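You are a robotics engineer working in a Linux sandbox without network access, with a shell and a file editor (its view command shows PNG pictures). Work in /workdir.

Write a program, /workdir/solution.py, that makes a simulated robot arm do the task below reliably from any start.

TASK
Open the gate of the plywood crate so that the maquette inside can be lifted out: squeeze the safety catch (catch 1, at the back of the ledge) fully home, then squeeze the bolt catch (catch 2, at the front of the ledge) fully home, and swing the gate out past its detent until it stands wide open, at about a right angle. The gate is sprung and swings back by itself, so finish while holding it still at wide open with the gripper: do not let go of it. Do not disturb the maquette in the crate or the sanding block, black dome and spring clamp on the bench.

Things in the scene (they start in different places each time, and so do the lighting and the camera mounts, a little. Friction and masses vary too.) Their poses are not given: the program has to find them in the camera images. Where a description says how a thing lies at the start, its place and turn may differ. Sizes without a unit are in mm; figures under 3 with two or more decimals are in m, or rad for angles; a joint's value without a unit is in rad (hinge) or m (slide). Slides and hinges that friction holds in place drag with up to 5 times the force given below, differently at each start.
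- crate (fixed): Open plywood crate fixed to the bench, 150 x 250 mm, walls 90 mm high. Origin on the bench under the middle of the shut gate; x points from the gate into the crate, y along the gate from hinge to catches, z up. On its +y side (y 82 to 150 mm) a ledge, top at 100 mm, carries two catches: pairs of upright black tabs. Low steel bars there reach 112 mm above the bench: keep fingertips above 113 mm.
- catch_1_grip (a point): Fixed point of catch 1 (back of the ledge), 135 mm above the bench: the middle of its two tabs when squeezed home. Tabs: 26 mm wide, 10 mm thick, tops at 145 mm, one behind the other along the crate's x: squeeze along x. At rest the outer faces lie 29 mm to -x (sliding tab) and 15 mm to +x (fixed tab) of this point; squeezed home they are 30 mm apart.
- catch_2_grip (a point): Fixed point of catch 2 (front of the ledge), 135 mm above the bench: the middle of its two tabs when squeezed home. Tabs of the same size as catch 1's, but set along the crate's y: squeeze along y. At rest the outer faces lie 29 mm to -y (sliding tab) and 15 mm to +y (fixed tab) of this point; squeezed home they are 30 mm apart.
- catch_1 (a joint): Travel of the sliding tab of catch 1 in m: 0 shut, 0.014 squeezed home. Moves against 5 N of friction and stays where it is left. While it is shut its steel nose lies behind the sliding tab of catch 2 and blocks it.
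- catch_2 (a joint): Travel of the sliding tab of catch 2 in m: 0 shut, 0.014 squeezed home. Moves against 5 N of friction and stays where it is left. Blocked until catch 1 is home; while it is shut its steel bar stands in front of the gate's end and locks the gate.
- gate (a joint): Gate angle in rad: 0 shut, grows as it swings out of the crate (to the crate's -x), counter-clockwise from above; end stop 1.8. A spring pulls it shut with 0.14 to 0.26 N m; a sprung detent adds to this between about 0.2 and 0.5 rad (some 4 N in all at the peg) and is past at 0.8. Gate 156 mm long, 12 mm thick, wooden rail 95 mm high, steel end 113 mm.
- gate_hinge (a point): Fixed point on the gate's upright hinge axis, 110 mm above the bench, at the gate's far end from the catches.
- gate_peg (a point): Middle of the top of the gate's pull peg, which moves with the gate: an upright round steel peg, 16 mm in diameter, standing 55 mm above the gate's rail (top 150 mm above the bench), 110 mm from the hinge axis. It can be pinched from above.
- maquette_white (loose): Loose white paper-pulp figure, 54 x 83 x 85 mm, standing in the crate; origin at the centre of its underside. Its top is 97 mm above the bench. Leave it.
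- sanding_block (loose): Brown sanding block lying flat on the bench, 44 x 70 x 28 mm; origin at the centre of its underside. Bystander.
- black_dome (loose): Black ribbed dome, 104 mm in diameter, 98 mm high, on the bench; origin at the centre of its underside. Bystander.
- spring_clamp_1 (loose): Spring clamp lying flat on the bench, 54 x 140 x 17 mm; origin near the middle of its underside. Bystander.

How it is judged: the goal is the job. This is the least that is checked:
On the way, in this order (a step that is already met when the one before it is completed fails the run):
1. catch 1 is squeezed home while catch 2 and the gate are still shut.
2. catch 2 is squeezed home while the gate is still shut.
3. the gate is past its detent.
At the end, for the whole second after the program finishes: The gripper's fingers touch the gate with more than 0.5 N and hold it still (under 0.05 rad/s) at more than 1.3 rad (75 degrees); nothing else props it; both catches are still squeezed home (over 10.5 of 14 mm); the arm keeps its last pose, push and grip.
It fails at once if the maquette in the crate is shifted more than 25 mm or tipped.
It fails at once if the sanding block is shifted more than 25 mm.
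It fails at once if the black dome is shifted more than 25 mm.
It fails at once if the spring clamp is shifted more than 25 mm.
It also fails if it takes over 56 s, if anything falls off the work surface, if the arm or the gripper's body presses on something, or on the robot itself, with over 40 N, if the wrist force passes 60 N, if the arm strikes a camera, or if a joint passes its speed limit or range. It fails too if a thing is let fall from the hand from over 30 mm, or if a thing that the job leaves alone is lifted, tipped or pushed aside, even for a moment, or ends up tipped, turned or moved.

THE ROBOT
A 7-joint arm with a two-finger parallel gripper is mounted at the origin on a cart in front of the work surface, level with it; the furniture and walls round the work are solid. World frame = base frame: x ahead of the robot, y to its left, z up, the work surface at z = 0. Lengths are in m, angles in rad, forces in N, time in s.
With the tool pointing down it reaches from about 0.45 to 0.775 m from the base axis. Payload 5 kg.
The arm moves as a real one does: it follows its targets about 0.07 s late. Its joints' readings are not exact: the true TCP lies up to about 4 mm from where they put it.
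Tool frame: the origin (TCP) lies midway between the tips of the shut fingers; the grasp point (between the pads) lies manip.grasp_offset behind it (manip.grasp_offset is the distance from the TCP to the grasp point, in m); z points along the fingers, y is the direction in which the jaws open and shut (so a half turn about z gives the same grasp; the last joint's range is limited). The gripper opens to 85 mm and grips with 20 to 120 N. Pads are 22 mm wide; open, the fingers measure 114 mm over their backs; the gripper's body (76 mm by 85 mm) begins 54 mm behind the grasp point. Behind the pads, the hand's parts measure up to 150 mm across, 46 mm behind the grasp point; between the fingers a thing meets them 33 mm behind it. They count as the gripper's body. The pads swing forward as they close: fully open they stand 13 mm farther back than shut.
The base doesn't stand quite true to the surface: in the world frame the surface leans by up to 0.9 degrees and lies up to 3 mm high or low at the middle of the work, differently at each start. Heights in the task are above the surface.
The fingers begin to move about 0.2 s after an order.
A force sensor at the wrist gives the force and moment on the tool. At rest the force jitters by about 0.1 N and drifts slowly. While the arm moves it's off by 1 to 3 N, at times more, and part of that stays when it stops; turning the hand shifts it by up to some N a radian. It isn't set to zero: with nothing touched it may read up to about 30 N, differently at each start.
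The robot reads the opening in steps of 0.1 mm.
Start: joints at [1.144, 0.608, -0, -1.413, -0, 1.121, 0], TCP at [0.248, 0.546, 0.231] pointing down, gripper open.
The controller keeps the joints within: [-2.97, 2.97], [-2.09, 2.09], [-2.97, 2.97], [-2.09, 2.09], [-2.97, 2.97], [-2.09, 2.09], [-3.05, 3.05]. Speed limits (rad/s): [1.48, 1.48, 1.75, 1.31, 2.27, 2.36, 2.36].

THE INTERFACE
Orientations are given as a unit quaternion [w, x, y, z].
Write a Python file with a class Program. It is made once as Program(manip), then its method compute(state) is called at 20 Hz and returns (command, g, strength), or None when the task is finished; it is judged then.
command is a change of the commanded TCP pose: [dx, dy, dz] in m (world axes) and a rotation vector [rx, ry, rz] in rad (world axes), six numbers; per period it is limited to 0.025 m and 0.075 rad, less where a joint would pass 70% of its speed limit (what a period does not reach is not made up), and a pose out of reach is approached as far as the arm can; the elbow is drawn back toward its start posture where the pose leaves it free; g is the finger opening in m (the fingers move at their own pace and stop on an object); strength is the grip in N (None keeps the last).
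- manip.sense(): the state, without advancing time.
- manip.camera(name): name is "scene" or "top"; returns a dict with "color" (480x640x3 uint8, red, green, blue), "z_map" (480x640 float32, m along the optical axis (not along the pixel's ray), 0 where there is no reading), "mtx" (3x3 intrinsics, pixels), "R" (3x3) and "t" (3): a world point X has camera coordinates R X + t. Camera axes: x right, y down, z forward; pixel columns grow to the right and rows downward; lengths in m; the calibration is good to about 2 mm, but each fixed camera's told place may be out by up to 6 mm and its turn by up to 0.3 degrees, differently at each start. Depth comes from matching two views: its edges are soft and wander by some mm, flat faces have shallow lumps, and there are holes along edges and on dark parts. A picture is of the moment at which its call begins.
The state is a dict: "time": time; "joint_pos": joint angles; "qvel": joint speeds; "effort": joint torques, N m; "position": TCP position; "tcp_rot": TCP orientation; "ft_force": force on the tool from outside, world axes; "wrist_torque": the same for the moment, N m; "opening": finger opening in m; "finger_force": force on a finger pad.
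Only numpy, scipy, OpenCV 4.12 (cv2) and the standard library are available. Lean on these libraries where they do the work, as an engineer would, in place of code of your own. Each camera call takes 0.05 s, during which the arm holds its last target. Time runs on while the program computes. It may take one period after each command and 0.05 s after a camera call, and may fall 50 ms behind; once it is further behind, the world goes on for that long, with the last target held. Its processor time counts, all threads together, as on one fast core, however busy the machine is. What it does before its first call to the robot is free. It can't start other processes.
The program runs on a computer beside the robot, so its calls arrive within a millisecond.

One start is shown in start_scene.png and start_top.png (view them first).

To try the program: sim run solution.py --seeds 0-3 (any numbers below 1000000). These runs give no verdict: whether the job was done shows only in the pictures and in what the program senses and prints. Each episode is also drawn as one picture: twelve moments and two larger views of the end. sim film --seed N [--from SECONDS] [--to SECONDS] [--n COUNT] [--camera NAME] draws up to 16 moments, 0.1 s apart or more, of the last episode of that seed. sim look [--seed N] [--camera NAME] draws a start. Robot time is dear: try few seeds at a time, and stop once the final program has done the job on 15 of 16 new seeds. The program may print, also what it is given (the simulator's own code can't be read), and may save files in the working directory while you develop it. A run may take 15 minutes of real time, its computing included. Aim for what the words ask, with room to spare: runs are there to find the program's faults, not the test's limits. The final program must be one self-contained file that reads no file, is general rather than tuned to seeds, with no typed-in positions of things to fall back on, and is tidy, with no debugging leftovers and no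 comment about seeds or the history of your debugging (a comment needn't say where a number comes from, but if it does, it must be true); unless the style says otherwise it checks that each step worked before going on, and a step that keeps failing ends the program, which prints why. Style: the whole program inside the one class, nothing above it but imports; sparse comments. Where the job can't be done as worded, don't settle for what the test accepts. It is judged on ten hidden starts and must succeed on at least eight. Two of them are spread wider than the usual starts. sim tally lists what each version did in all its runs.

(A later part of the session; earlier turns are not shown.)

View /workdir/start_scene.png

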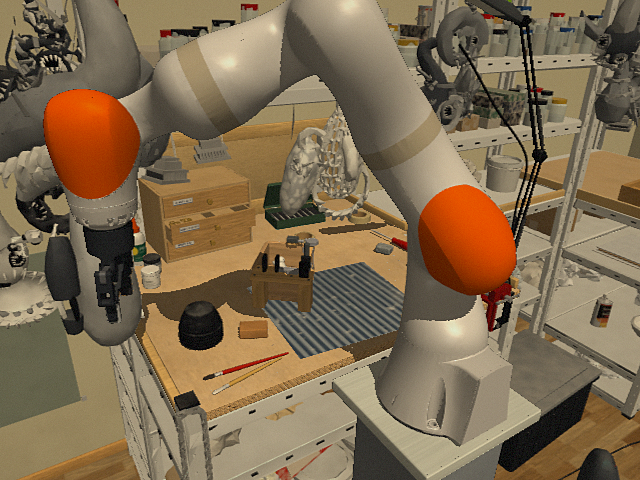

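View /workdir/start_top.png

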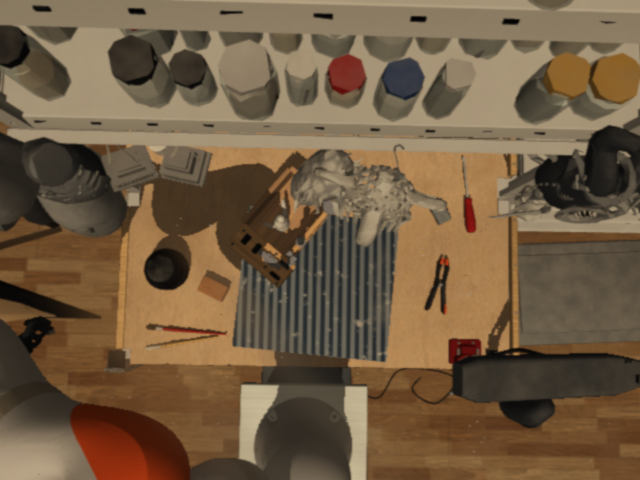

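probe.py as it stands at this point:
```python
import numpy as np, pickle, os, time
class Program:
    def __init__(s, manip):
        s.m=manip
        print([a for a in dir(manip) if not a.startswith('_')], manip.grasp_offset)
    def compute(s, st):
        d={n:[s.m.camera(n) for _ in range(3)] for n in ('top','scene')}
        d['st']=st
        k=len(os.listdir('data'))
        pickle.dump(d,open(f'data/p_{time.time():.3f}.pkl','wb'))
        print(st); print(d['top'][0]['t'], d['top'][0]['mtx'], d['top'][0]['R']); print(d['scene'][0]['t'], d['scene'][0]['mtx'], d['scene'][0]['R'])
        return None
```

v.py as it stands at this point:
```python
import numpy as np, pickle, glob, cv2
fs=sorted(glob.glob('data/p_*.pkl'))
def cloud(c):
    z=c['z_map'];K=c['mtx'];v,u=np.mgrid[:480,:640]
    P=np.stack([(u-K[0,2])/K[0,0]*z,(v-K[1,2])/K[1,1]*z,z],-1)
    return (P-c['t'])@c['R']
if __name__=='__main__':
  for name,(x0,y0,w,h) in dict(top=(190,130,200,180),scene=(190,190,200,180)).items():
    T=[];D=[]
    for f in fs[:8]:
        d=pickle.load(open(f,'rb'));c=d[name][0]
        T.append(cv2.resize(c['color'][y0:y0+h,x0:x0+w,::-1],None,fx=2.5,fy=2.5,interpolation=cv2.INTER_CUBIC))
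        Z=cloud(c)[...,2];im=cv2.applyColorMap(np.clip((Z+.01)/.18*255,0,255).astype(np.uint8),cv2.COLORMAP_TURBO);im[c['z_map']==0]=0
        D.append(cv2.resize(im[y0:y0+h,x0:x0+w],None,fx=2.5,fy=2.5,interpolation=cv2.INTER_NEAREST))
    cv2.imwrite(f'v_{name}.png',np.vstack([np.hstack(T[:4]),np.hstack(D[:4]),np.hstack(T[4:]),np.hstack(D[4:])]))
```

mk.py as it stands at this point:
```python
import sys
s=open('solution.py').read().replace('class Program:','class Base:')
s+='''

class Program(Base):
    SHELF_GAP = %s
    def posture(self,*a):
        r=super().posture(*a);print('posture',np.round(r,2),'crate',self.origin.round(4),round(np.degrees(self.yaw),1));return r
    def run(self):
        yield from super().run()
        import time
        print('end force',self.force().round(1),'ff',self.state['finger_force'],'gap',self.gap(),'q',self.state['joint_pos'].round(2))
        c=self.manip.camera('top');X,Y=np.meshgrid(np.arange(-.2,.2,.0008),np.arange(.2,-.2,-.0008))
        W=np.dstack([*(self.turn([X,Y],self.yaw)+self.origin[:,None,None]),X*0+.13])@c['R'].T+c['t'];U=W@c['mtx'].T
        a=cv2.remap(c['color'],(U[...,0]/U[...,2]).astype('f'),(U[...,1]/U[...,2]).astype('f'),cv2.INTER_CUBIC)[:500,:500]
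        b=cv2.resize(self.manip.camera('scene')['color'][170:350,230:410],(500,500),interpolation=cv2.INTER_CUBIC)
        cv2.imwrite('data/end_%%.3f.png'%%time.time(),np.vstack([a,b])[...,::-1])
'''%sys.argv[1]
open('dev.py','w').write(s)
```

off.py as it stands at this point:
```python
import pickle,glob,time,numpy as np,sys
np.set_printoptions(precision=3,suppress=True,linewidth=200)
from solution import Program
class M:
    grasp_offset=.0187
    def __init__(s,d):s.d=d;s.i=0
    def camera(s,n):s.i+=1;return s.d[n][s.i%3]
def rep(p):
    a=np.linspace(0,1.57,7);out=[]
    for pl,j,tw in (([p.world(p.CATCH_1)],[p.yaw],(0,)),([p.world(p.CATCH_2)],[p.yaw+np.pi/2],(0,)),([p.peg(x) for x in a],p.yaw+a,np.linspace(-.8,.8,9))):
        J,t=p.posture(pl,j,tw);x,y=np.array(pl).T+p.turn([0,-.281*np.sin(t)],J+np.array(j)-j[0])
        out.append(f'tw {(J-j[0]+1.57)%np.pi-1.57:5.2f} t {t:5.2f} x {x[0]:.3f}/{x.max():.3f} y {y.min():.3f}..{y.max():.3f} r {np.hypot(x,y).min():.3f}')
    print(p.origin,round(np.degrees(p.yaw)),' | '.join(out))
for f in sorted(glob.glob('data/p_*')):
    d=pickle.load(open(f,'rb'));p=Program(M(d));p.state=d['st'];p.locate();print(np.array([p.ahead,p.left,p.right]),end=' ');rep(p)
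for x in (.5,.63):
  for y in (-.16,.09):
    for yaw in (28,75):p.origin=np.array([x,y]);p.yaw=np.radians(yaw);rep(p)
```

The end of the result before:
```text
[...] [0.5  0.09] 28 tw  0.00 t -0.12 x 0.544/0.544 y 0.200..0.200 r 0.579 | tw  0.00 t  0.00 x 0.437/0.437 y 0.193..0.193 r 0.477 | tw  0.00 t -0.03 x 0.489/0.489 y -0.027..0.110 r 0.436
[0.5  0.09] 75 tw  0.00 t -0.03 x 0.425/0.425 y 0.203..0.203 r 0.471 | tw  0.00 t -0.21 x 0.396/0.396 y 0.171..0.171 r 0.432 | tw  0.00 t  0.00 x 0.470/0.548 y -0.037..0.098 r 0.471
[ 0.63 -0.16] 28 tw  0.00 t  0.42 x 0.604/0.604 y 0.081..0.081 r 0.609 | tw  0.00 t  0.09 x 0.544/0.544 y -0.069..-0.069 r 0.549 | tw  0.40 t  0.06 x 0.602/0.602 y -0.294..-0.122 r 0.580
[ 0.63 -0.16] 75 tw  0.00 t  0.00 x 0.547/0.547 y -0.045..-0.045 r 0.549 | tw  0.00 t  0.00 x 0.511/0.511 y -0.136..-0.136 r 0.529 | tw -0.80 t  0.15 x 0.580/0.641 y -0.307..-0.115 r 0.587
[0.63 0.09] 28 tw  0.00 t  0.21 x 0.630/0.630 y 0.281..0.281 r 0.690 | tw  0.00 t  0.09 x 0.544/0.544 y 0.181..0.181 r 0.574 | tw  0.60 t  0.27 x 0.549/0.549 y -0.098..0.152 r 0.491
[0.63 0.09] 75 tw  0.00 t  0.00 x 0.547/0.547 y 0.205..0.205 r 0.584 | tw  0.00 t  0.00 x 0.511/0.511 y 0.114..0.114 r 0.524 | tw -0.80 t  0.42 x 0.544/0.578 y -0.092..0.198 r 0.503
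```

```bash
cd /workdir; rm data/end_*; sed -i 's/    SHELF_GAP = %s/    TW = %s/; s/r=super().posture(\*a);/a=(*a[:2],(self.TW,)) if self.TW and len(a)>2 else a;r=super().posture(*a);/' mk.py
python3 mk.py -0.8; sim run dev.py --seeds 3; python3 mk.py 0;  sim run dev.py --seeds 5-7
python3 -c "
import cv2,glob,numpy as np
cv2.imwrite('a.png',np.hstack([cv2.imread(f) for f in sorted(glob.glob('data/end_*'))]))"; cat solution.py
```

View /workdir/a.png

```text
seed 3: ran (37.6 s, 0.1 s of it while the program computed)
  peaks (forces smoothed over 0.04 s; joint_speed as a share of its limit): {'wrist_N': 15.89, 'joint_speed': 0.59}
  printed:
    posture [-2.08  0.  ] crate [ 0.5703 -0.004 ] 61.1
    posture [-2.08  0.  ] crate [ 0.5703 -0.004 ] 61.1
    catch 1 is home: tabs 29.7 mm apart
    posture [-0.5  0. ] crate [ 0.5718 -0.0012] 61.1
    catch 2 is home: tabs 30.1 mm apart
    posture [-2.88  0.06] crate [ 0.5725 -0.0015] 61.1
    Holding the gate at 90 degrees
    end force [-0.2 -0.4  0.4] ff 29.18690264225006 gap 0.01625503681361675 q [-0.33  0.73  0.14 -1.53 -0.09  0.84 -0.44]
seed 3 drawn, picture: /workdir/pics/film_17_3.png
1 run
seed 5: ran (37.0 s, 0.25 s of it while the program computed)
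  peaks (forces smoothed over 0.04 s; joint_speed as a share of its limit): {'wrist_N': 16.27, 'joint_speed': 0.62}
  printed:
    posture [-2.26  0.03] crate [ 0.5876 -0.0596] 50.5
    posture [-2.26  0.03] crate [ 0.5876 -0.0596] 50.5
    catch 1 is home: tabs 29.9 mm apart
    posture [-0.69  0.  ] crate [ 0.5882 -0.0588] 50.5
    catch 2 is home: tabs 30.4 mm apart
    posture [-2.26  0.06] crate [ 0.5868 -0.0576] 50.5
    Holding the gate at 91 degrees
    end force [-0.3  0.8 -1.1] ff 29.250190258026123 gap 0.016257758181095122 q [-0.45  0.76  0.15 -1.47 -0.06  0.89 -1.18]
seed 6: ran (37.02 s, 0.27 s of it while the program computed)
  peaks (forces smoothed over 0.04 s; joint_speed as a share of its limit): {'wrist_N': 16.3, 'joint_speed': 0.55}
  printed:
    posture [-2.42  0.21] crate [ 0.6005 -0.0796] 41.1
    posture [-2.42  0.18] crate [ 0.6005 -0.0796] 41.1
    catch 1 is home: tabs 30.0 mm apart
    posture [-0.85  0.  ] crate [ 0.6009 -0.0792] 41.1
    catch 2 is home: tabs 30.2 mm apart
    posture [-2.22  0.09] crate [ 0.5994 -0.0775] 41.1
    Holding the gate at 89 degrees
    end force [-0.9  0.3 -1.3] ff 29.340999126434326 gap 0.016261662962436675 q [-0.51  0.74  0.18 -1.5  -0.04  0.88 -1.27]
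seed 7: ran (37.26 s, 0.26 s of it while the program computed)
  peaks (forces smoothed over 0.04 s; joint_speed as a share of its limit): {'wrist_N': 16.2, 'joint_speed': 0.58}
  printed:
    posture [-2.52  0.09] crate [ 0.5535 -0.1212] 35.4
    posture [-2.52  0.06] crate [ 0.5535 -0.1212] 35.4
    catch 1 is home: tabs 30.0 mm apart
    posture [-0.95  0.  ] crate [ 0.5564 -0.1192] 35.4
    catch 2 is home: tabs 30.4 mm apart
    posture [-2.52 -0.03] crate [ 0.5557 -0.1181] 35.4
    Holding the gate at 90 degrees
    end force [-0.4 -0.1 -1.3] ff 29.22167658805847 gap 0.016381532093286515 q [-0.51  0.7   0.1  -1.59 -0.12  0.88 -0.97]
seed 5 drawn, picture: /workdir/pics/film_20_5.png
seed 6 drawn, picture: /workdir/pics/film_20_6.png
seed 7 drawn, picture: /workdir/pics/film_20_7.png
3 run
from itertools import product

import cv2
import numpy as np
from scipy.ndimage import binary_dilation
from scipy.optimize import least_squares
from scipy.spatial.transform import Rotation


class Program:
    """Finds the crate in depth, squeezes both catches home, swings the gate open and holds it.

    A hand pose is [x, y, z of the grasp point, direction of the jaws, tilt about the jaw axis].
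    """

    class Failure(Exception):
        pass

    DT = 0.05

    # Crate frame. Boxes are x0, x1, y0, y1, z0, z1 in mm.
    BOXES = np.array([
        [-29, 131, 82, 150, 90, 100],                                   # ledge
        [-26, 7, 105, 141, 0, 90], [96, 130, 105, 141, 0, 90],          # its legs
        [6, 145, 82, 94, 0, 90], [6, 145, -98, -86, 0, 90],             # side walls
        [134, 145, -98, 94, 0, 90], [6, 145, -86, 82, 0, 12],           # back wall, floor
        [-6, 6, -78, 78, 10, 95], [-7, 7, 24, 38, 95, 150],             # gate, peg
        [-14, 14, -92, -64, 102, 112],                                  # hinge cam
        [61, 71, 97, 123, 100, 145], [95, 105, 97, 123, 100, 145],      # catch 1
        [-20.5, 5.5, 92, 102, 100, 145], [-20.5, 5.5, 126, 136, 100, 145],  # catch 2
        [-4, 61, 103, 117, 100, 112], [-19, 6, 66, 92, 100, 112],       # steel bars
    ], np.float32).reshape(-1, 3, 2) / 1000
    CATCH_1 = np.array([0.090, 0.110])
    CATCH_2 = np.array([-0.0075, 0.121])
    HINGE = np.array([0.0, -0.079])
    PEG_RADIUS, PEG_WIDTH = 0.110, 0.016
    TABS_REST, TABS_HOME = 0.044, 0.030
    WIDE_OPEN = np.pi / 2

    # Fingertip heights above the bench.
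    HOVER_Z, CATCH_Z, PEG_Z = 0.172, 0.125, 0.123
    GRASP_TO_WRIST, MIN_WRIST_REACH, ENTRY_REACH, MAX_TILT = 0.281, 0.43, 0.46, 0.42
    # Room kept between the wrist's centre and the furniture; the wrist bulges to the right.
    GAP_AHEAD, GAP_AHEAD_LOW, GAP_LEFT, GAP_RIGHT = 0.065, 0.04, 0.13, 0.18
    COMPLIANCE = np.array([3.5e-5, 3.5e-5, 2e-5])   # m per period and N
    FINGER_FLEX = 4.3e-5                            # m per N by which the opening reads low

    def __init__(self, manip):
        self.manip = manip
        self.opening, self.strength = 0.085, 20.0
        self.bias = np.zeros(3)
        self.steps = self.run()

    def compute(self, state):
        self.state = state
        try:
            return next(self.steps, None)
        except self.Failure as why:
            print(f"Stopped at {state['time']:.1f} s: {why}")
            return None

    def run(self):
        self.pose = self.measured_pose()
        self.locate()
        yield from self.enter()
        yield from self.squeeze("catch 1", self.CATCH_1, 0.0)
        yield from self.squeeze("catch 2", self.CATCH_2, np.pi / 2)
        yield from self.pinch_peg()
        yield from self.swing()

    # ---- Perception

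    def capture(self, name):
        shots = [self.manip.camera(name) for _ in range(3)]
        cam = shots[0]
        depths = np.array([shot["z_map"] for shot in shots])
        depth = depths.sum(0) / np.maximum((depths > 0).sum(0), 1)
        v, u = np.indices(depth.shape)
        rays = np.dstack([u, v, np.ones_like(u)]) @ (np.linalg.inv(cam["mtx"]).T @ cam["R"])
        eye = -cam["t"] @ cam["R"]
        return dict(cam, depth=depth, valid=depth > 0, rays=rays, eye=eye,
                    points=eye + rays * depth[..., None])

    def locate(self):
        for _ in range(3):
            views = [self.capture("top"), self.capture("scene")]
            guess = self.search(views)
            poses, heights, scores = map(np.array, zip(*[self.fit(v, guess) for v in views]))
            good = scores > 0.6
            if good.any() and np.ptp(poses[good, :2], axis=0).max() < 0.03:
                break
        else:
            raise self.Failure("the crate was not found in the depth images")
        crate = poses[good].mean(0)
        self.origin, self.yaw = crate[:2], crate[2]
        # The cameras' height errors exceed the bench's own, so they get half weight.
        self.bench = np.clip(0.5 * heights[good].mean(), -0.003, 0.003)
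        self.ahead, self.left, self.right = self.free_space(views[0])

    def search(self, views):
        """Rough crate pose: correlate a height map of the work area with the model's."""
        cell, half, corner, shape = 0.004, 45, np.array([0.2, -0.55]), (180, 275)
        total, count = np.zeros(shape), np.zeros(shape)
        for view in views:
            points = view["points"][view["valid"]]
            points = points[(points[:, 2] > -0.02) & (points[:, 2] < 0.165)]
            index = np.round((points[:, :2] - corner) / cell).astype(int)
            inside = ((index >= 0) & (index < shape)).all(1)
            top = np.full(shape, -1.0)
            np.maximum.at(top, tuple(index[inside].T), points[inside, 2])
            total += np.where(top > -1, top, 0)
            count += top > -1
        seen = (count > 0).astype(np.float32)
        height = (total / np.maximum(count, 1)).astype(np.float32)

        centre = np.array([0.055, 0.03])
        grid = (np.moveaxis(np.indices((2 * half + 1,) * 2), 0, -1) - half) * cell + centre
        model = np.zeros(grid.shape[:2], np.float32)
        for box in self.BOXES:
            under = ((grid >= box[:2, 0]) & (grid <= box[:2, 1])).all(-1)
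            model[under] = np.maximum(model[under], box[2, 1])
        model = cv2.GaussianBlur(model, (0, 0), 1.0)
        mask = binary_dilation(model > 0.005, iterations=5)
        template = np.where(mask, model - model[mask].mean(), 0).astype(np.float32)
        image = seen * (height - model[mask].mean())

        best = (-np.inf,)
        for degrees in range(0, 360, 4):
            turn = cv2.getRotationMatrix2D((half, half), degrees, 1)
            score = cv2.matchTemplate(image, cv2.warpAffine(template, turn, template.shape), cv2.TM_CCORR)
            _, peak, _, (col, row) = cv2.minMaxLoc(score)
            best = max(best, (peak, row, col, np.radians(degrees)))
        _, row, col, yaw = best
        return np.r_[corner + (np.array([row, col]) + half) * cell - self.turn(centre, yaw), yaw]

    def fit(self, view, guess):
        """Refine the pose against one depth image; returns it, the bench height and the share that fits."""
        points, valid = view["points"], view["valid"]
        offsets = points[..., :2] - guess[:2]
        near = valid & (np.linalg.norm(offsets, axis=-1) < 0.28) & (np.abs(points[..., 2]) < 0.025)
        if near.sum() < 500:
            return guess, 0.0, 0.0
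        xy, z = offsets[near][::8], points[near][::8, 2]
        plane = least_squares(lambda p: xy @ p[:2] + p[2] - z, np.zeros(3), loss="cauchy", f_scale=0.002).x
        lean = Rotation.from_rotvec([plane[1], -plane[0], 0])

        corners = np.array([[*(guess[:2] + self.turn([x, y], guess[2])), h]
                            for x in (-0.05, 0.17) for y in (-0.12, 0.17) for h in (0, 0.16)])
        pixels = (corners @ view["R"].T + view["t"]) @ view["mtx"].T
        pixels = np.maximum(pixels[:, :2] / pixels[:, 2:], 0).astype(int)
        roi = np.s_[pixels[:, 1].min():pixels[:, 1].max(), pixels[:, 0].min():pixels[:, 0].max()]
        if valid[roi].sum() < 500:
            return guess, 0.0, 0.0
        rays, depth = view["rays"][roi], view["depth"][roi].astype(np.float32)
        usable = valid[roi] & ~binary_dilation(valid[roi] & (points[roi][..., 2] > 0.175), iterations=4)
        weight = usable.astype(np.float32)

        def render(pose):
            frame = (lean * Rotation.from_euler("z", pose[2])).as_matrix()
            eye = ((view["eye"] - [*pose[:2], plane[2]]) @ frame).astype(np.float32)
            slope = np.ascontiguousarray(np.moveaxis(1 / (rays @ frame), -1, 0), np.float32)
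            bench = nearest = -eye[2] * slope[2]
            for box in self.BOXES - eye[:, None]:
                a, b = box[:, 0, None, None] * slope, box[:, 1, None, None] * slope
                enter, leave = np.minimum(a, b).max(0), np.maximum(a, b).min(0)
                nearest = np.where((enter < leave) & (enter < nearest), enter, nearest)
            return cv2.GaussianBlur(nearest, (0, 0), 1.2) - depth, nearest < bench

        def residual(pose, blur):
            return cv2.GaussianBlur(render(pose)[0] * weight, (0, 0), blur)[usable].astype(float)

        def jacobian(pose, blur):
            return np.transpose([(residual(pose + d, blur) - residual(pose - d, blur)) / (2 * d.sum())
                                 for d in np.diag(step)])

        pose, step = guess, np.array([0.001, 0.001, 0.01])
        for blur, scale in ((2.5, 0.03), (0.5, 0.01)):
            pose = least_squares(residual, pose, jacobian, args=(blur,), x_scale=step,
                                 loss="soft_l1", f_scale=scale, max_nfev=6).x
        error, on_crate = render(pose)
        error = np.abs(error[on_crate & usable])
        score = np.mean(error < 0.012) if error.size > 300 else 0.0
        return np.r_[pose[:2] + lean.apply([0, 0, self.CATCH_Z])[:2], pose[2]], plane[2], score

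    @staticmethod
    def free_space(view):
        """Where the furniture begins at wrist height: x of the shelf, y of what hangs left and right."""
        def nearest(values):
            return np.percentile(values, 2) if values.size > 20 else np.inf

        x, y, z = view["points"][view["valid"]].T
        shelf = (x > 0.45) & (z > 0.5) & (z < 0.65)
        ahead = np.median([nearest(x[shelf & (np.abs(y - strip) < 0.025)])
                           for strip in np.arange(-0.3, 0.3, 0.05)])
        before = (x > 0.45) & (x < ahead - 0.02) & (z > 0.42) & (z < 0.65)
        return ahead, nearest(y[before & (y > 0.3)]), -nearest(-y[before & (y < -0.3)])

    # ---- Geometry

    @staticmethod
    def turn(xy, angle):
        c, s = np.cos(angle), np.sin(angle)
        return np.array([c * xy[0] - s * xy[1], s * xy[0] + c * xy[1]])

    def world(self, xy):
        return self.origin + self.turn(xy, self.yaw)

    def tcp(self, pose):
        frame = Rotation.from_euler("ZXY", [pose[3] + np.pi / 2, np.pi, pose[4]])
        return pose[:3] + frame.apply([0, 0, self.manip.grasp_offset]), frame

    def measured_pose(self):
        axes = Rotation.from_quat(np.roll(self.state["tcp_rot"], -1)).as_matrix()
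        return np.r_[self.state["position"] - self.manip.grasp_offset * axes[:, 2],
                     np.arctan2(axes[1, 1], axes[0, 1]), np.arcsin(axes[2, 0])]

    def level(self, fingertip_height):
        return self.bench + fingertip_height + self.manip.grasp_offset

    def posture(self, places, jaws, twists=(0.0,)):
        """Jaw direction and tilt to start a path with: last joint mid-range, wrist in reach and clear."""
        places, jaws = np.array(places), np.array(jaws)
        centred = np.arctan2(places[:, 1], places[:, 0]) - np.pi / 2
        jaws = jaws + np.pi * np.round(np.mean(centred - jaws) / np.pi)
        # Only the first place is entered from hover height, where the wrist is level with the shelf.
        gap_ahead = np.where(np.arange(len(places)) == 0, self.GAP_AHEAD, self.GAP_AHEAD_LOW)

        def cost(choice):
            twist, tilt = choice
            x, y = places.T + self.turn([0, -self.GRASP_TO_WRIST * np.sin(tilt)], jaws + twist)
            excess = np.max([x + gap_ahead - self.ahead, y + self.GAP_LEFT - self.left,
                             self.right + self.GAP_RIGHT - y, self.MIN_WRIST_REACH - np.hypot(x, y)])
            return max(excess, 0) + 0.02 * abs(tilt) + 0.003 * abs(twist)

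        twist, tilt = min(product(twists, np.linspace(-self.MAX_TILT, self.MAX_TILT, 29)), key=cost)
        return jaws[0] + twist, tilt

    # ---- Motion

    def command(self, pose):
        (p0, r0), (p1, r1) = self.tcp(self.pose), self.tcp(pose)
        self.pose = np.array(pose)
        return np.r_[p1 - p0, (r1 * r0.inv()).as_rotvec()], self.opening, self.strength

    def wait(self, seconds):
        for _ in range(round(seconds / self.DT)):
            yield self.command(self.pose)

    def tare(self):
        readings = []
        for _ in range(4):
            yield self.command(self.pose)
            readings.append(self.state["ft_force"])
        self.bias = np.mean(readings, axis=0)

    def force(self):
        return self.state["ft_force"] - self.bias

    @classmethod
    def ramp(cls, seconds):
        n = int(max(seconds, 0.3) / cls.DT) + 1
        return (1 - np.cos(np.pi * np.arange(1, n + 1) / n)) / 2

    def move(self, goal, speed, force_limit=np.inf):
        """Smooth straight move with the given peak speed; False if the force limit stopped it."""
        start, change = self.pose, goal - self.pose
        seconds = max(np.linalg.norm(change[:3]) / speed, np.abs(change[3:]).max() / 1.1) * np.pi / 2
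        for share in self.ramp(seconds):
            yield self.command(start + share * change)
            if np.linalg.norm(self.force()) > force_limit:
                return False
        return True

    def travel(self, goal):
        for _ in range(3):
            if not (yield from self.move(goal, 0.3, 25.0)):
                raise self.Failure("the hand met something on its way")
            yield from self.wait(0.3)
            reached = self.measured_pose()
            reached[3] += 2 * np.pi * np.round((goal[3] - reached[3]) / (2 * np.pi))
            if np.linalg.norm((goal - reached)[:3]) < 0.0015 and np.abs(goal - reached)[3:].max() < 0.02:
                return
            self.pose = reached
        raise self.Failure("the arm cannot reach the pose above the crate")

    def descend(self, name, place, jaws, tilt, height, opening):
        """Lower the open fingers round a part, trying to either side if they land on something."""
        self.opening, self.strength = opening, 20.0
        for shift in (0.0, 0.008, -0.008):
            above = np.r_[place + self.turn([shift, 0], jaws), self.level(self.HOVER_Z), jaws, tilt]
            yield from self.travel(above)
            yield from self.tare()
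            if (yield from self.move(np.r_[above[:2], self.level(height), above[3:]], 0.05, 8.0)):
                yield from self.wait(0.2)
                if np.linalg.norm(self.force()) < 8.0:
                    yield from self.tare()
                    return
            yield from self.move(above, 0.1)
        raise self.Failure(f"the fingers keep landing on something at {name}")

    def release(self, opening):
        self.opening = min(opening, 0.08)
        for _ in range(40):
            yield self.command(self.pose)
            if self.state["opening"] > self.opening - 0.003:
                break
        else:
            raise self.Failure("the fingers do not open")
        yield from self.move(np.r_[self.pose[:2], self.level(self.HOVER_Z), self.pose[3:]], 0.12)

    def give(self):
        """A small step that relieves the force on the hand."""
        force = self.force()
        return np.clip(self.COMPLIANCE * (force - np.clip(force, -0.7, 0.7)), -0.0008, 0.0008)

    def gap(self):
        return self.state["opening"] + self.FINGER_FLEX * self.state["finger_force"]

    def close_on(self, width, strength):
        """Close slowly on a part of this width while the hand centres on it; returns the gap reached."""
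        self.strength = strength
        settled = 0
        for _ in range(160):
            load = np.linalg.norm(self.force())
            if load < 14.0:
                self.opening = max(self.opening - 0.0006, width - 0.008)
            yield self.command(self.pose + np.r_[self.give(), 0, 0])
            shut = self.opening <= width - 0.008
            settled = settled + 1 if shut and load < 3.0 else 0
            if settled >= 5:
                break
        return self.gap()

    # ---- The job

    def enter(self):
        """Come round close to the base, inside the things that hang beside the bench."""
        place = self.world(self.CATCH_1)
        jaws, _ = self.posture([place], [self.yaw])
        place = place * min(1.0, self.ENTRY_REACH / np.linalg.norm(place))
        yield from self.tare()
        yield from self.travel(np.r_[place, self.level(self.HOVER_Z), jaws, 0.0])

    def squeeze(self, name, grip, direction):
        axis = self.turn([1, 0], self.yaw + direction)
        rest = self.world(grip) - axis * (self.TABS_REST - self.TABS_HOME) / 2
        jaws, tilt = self.posture([rest], [self.yaw + direction])
        for strength in (50.0, 90.0):
            yield from self.descend(name, rest, jaws, tilt, self.CATCH_Z, 0.072)
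            width = yield from self.close_on(self.TABS_HOME, strength)
            centre = self.measured_pose()[:2]
            yield from self.release(max(width, self.TABS_HOME) + 0.02)
            if abs(width - self.TABS_HOME) < 0.0015:
                # Centred on the squeezed tabs, the hand has measured the crate's place along this axis.
                self.origin = self.origin + axis * ((centre - self.world(grip)) @ axis)
                print(f"{name} is home: tabs {width * 1000:.1f} mm apart")
                return
        raise self.Failure(f"{name} is not home: the fingers stopped {width * 1000:.1f} mm apart")

    def peg(self, angle):
        return self.world(self.HINGE + self.turn([0, self.PEG_RADIUS], angle))

    def pinch_peg(self):
        angles = np.linspace(0, self.WIDE_OPEN, 7)
        jaws, tilt = self.posture([self.peg(a) for a in angles], self.yaw + angles, np.linspace(-0.8, 0.8, 9))
        for _ in range(2):
            yield from self.descend("the peg", self.peg(0), jaws, tilt, self.PEG_Z, 0.04)
            width = yield from self.close_on(self.PEG_WIDTH, 30.0)
            if abs(width - self.PEG_WIDTH) < 0.003:
                return
            yield from self.release(0.04)
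        raise self.Failure(f"the peg is not between the pads: they stopped {width * 1000:.1f} mm apart")

    def swing(self):
        start, hinge = self.pose, np.r_[self.world(self.HINGE), self.pose[2]]
        lever = start[:2] - hinge[:2]
        for angle in self.WIDE_OPEN * self.ramp(5.0):
            # Yield along the gate and upright, but drive it round.
            tangent = np.r_[self.turn([1, 0], self.yaw + angle), 0]
            hinge = hinge + self.give() - tangent * (self.give() @ tangent)
            yield self.command(np.r_[hinge[:2] + self.turn(lever, angle), hinge[2], start[3] + angle, start[4]])
            if np.linalg.norm(self.force()) > 30.0:
                raise self.Failure(f"the gate resists at {angle:.2f} rad")
            if abs(self.gap() - self.PEG_WIDTH) > 0.004:
                raise self.Failure(f"the peg slipped from the pads at {angle:.2f} rad")
        yield from self.wait(0.8)
        arm = self.turn(self.measured_pose()[:2] - self.world(self.HINGE), -self.yaw)
        angle = np.arctan2(-arm[0], arm[1])
        if abs(angle - self.WIDE_OPEN) > 0.15 or self.state["finger_force"] < 2.0:
            raise self.Failure(f"the gate is not held wide open: hand at {angle:.2f} rad")
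        print(f"Holding the gate at {np.degrees(angle):.0f} degrees")
```

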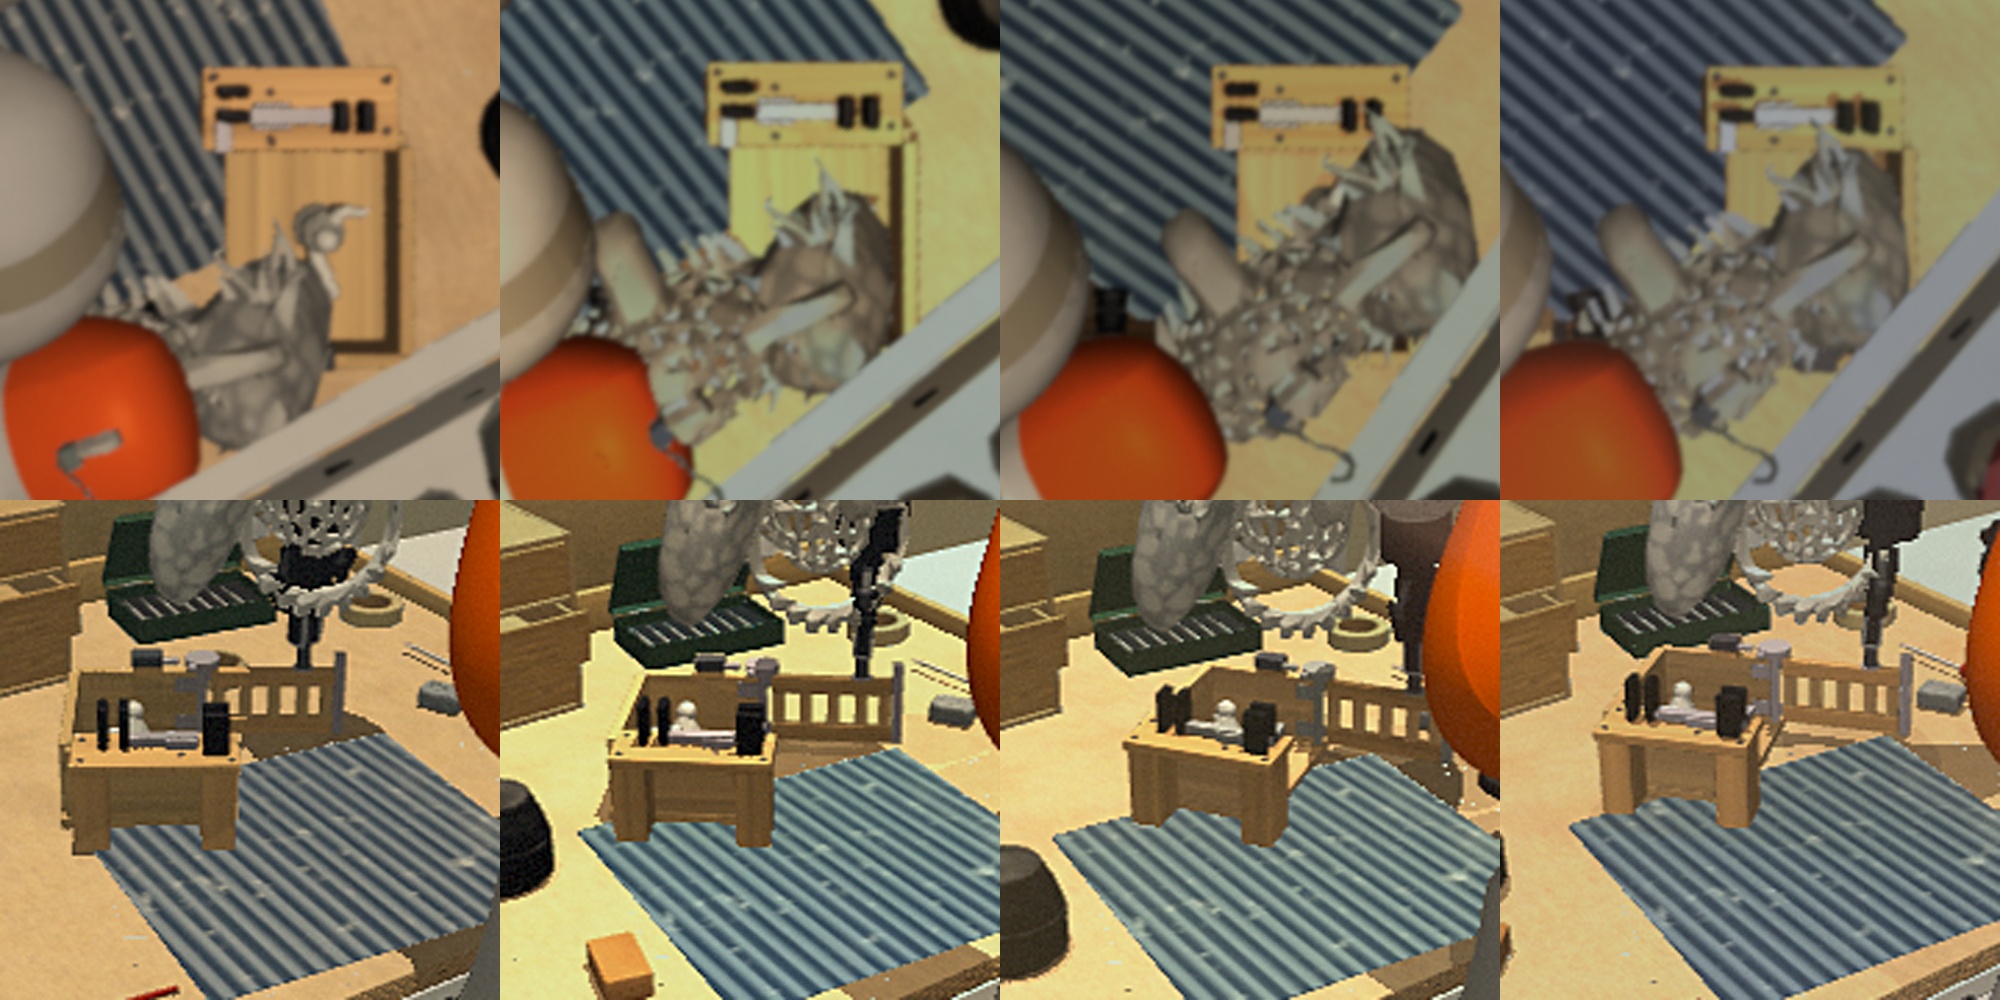

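```bash
cd /workdir; sim run solution.py --seeds 100-107 | grep -v "printed:\|drawn"
```

```text
seed 100: stopped at 9.87 s: the arm or the gripper's body pressed on something with over 40 N (arm wrist2 on hung_rail_c1) (9.87 s, 0.37 s of it while the program computed)
  peaks (forces smoothed over 0.04 s; joint_speed as a share of its limit): {'wrist_N': 20.69, 'joint_speed': 0.61}
seed 101: ran (37.5 s, 0.4 s of it while the program computed)
  peaks (forces smoothed over 0.04 s; joint_speed as a share of its limit): {'wrist_N': 16.7, 'joint_speed': 0.63}
    catch 1 is home: tabs 29.7 mm apart
    catch 2 is home: tabs 30.5 mm apart
    Holding the gate at 90 degrees
seed 102: ran (36.76 s, 0.56 s of it while the program computed)
  peaks (forces smoothed over 0.04 s; joint_speed as a share of its limit): {'wrist_N': 15.73, 'joint_speed': 0.56}
    catch 1 is home: tabs 29.9 mm apart
    catch 2 is home: tabs 30.2 mm apart
    Holding the gate at 90 degrees
seed 103: ran (3.06 s, 0.86 s of it while the program computed)
  peaks (forces smoothed over 0.04 s; joint_speed as a share of its limit): {'wrist_N': 0.03, 'joint_speed': 0.0}
    Stopped at 0.0 s: the crate was not found in the depth images
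seed 104: stopped at 4.41 s: the arm or the gripper's body pressed on something with over 40 N (arm wrist2 on hung_rail_c1) (4.41 s, 0.35 s of it while the program computed)
  peaks (forces smoothed over 0.04 s; joint_speed as a share of its limit): {'wrist_N': 7.8, 'joint_speed': 0.65}
seed 105: ran (36.44 s, 0.34 s of it while the program computed)
  peaks (forces smoothed over 0.04 s; joint_speed as a share of its limit): {'wrist_N': 16.94, 'joint_speed': 0.64}
    catch 1 is home: tabs 29.9 mm apart
    catch 2 is home: tabs 30.1 mm apart
    Holding the gate at 90 degrees
seed 106: ran (36.79 s, 0.34 s of it while the program computed)
  peaks (forces smoothed over 0.04 s; joint_speed as a share of its limit): {'wrist_N': 17.3, 'joint_speed': 0.47}
    catch 1 is home: tabs 29.9 mm apart
    catch 2 is home: tabs 30.4 mm apart
    Holding the gate at 91 degrees
seed 107: ran (37.72 s, 0.27 s of it while the program computed)
  peaks (forces smoothed over 0.04 s; joint_speed as a share of its limit): {'wrist_N': 17.18, 'joint_speed': 0.63}
    catch 1 is home: tabs 30.0 mm apart
    catch 2 is home: tabs 30.4 mm apart
    Holding the gate at 89 degrees
8 run
```

```bash
cd /workdir; for s in 100 103 104; do sim run probe.py --seeds $s >/dev/null; done; ls pics; sed -i 's/for f in sorted(glob.glob(.data\/p_\*.)):/for f in sorted(glob.glob("data\/p_*"))[8:]:/; /^for x in/,$d' off.py
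cat >> off.py <<'E'
E
python3 - <<'E'
s=open('off.py').read().replace("p.locate();","\n    V=[p.capture('top'),p.capture('scene')];g=p.search(V);print(g,[p.fit(v,g) for v in V])\n    try:p.locate()\n    except p.Failure:continue\n    ")
open('off.py','w').write(s)
E
python3 off.py; python3 -c "
from v import *
cv2.imwrite('a.png',np.vstack([np.hstack([pickle.load(open(f,'rb'))[n][0]['color'][...,::-1] for f in fs[8:]]) for n in ('top','scene')]))"
```

View /workdir/a.png

```text
film_10_0.png
film_11_0.png
film_14_1.png
film_14_2.png
film_14_3.png
film_16_4.png
film_16_5.png
film_17_3.png
film_20_5.png
film_20_6.png
film_20_7.png
film_28_100.png
film_28_101.png
film_28_102.png
film_28_104.png
film_28_105.png
film_28_106.png
film_28_107.png
film_9_5.png
[0.566 0.032 0.977] [(array([0.564, 0.03 , 0.961]), np.float64(-0.0013478878300268722), np.float64(0.8684348281277264)), (array([0.562, 0.033, 0.949]), np.float64(0.006475373417760474), np.float64(0.8124833288877034))]
[ 0.622  0.336 -0.424] [0.563 0.032] 55 tw  0.00 t  0.00 x 0.525/0.525 y 0.169..0.169 r 0.552 | tw  0.00 t  0.00 x 0.460/0.460 y 0.095..0.095 r 0.470 | tw  0.00 t  0.00 x 0.538/0.564 y -0.104..0.050 r 0.518
[0.43  0.108 4.049] [(array([0.429, 0.113, 4.079]), np.float64(-0.0002189140394603185), np.float64(0.43209505188750186)), (array([0.467, 0.074, 4.071]), np.float64(-0.0021733154291863955), np.float64(0.1570806100217865))]
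[0.561 0.049 0.838] [(array([0.558, 0.049, 0.827]), np.float64(-0.001205558792779848), np.float64(0.8363324764353042)), (array([0.567, 0.046, 0.837]), np.float64(-0.0011085921750802598), np.float64(0.821257325519446))]
[ 0.618  0.339 -0.418] [0.562 0.048] 48 tw  0.00 t  0.00 x 0.542/0.542 y 0.188..0.188 r 0.574 | tw  0.00 t  0.00 x 0.468/0.468 y 0.123..0.123 r 0.484 | tw  0.00 t  0.00 x 0.540/0.547 y -0.087..0.068 r 0.511
```

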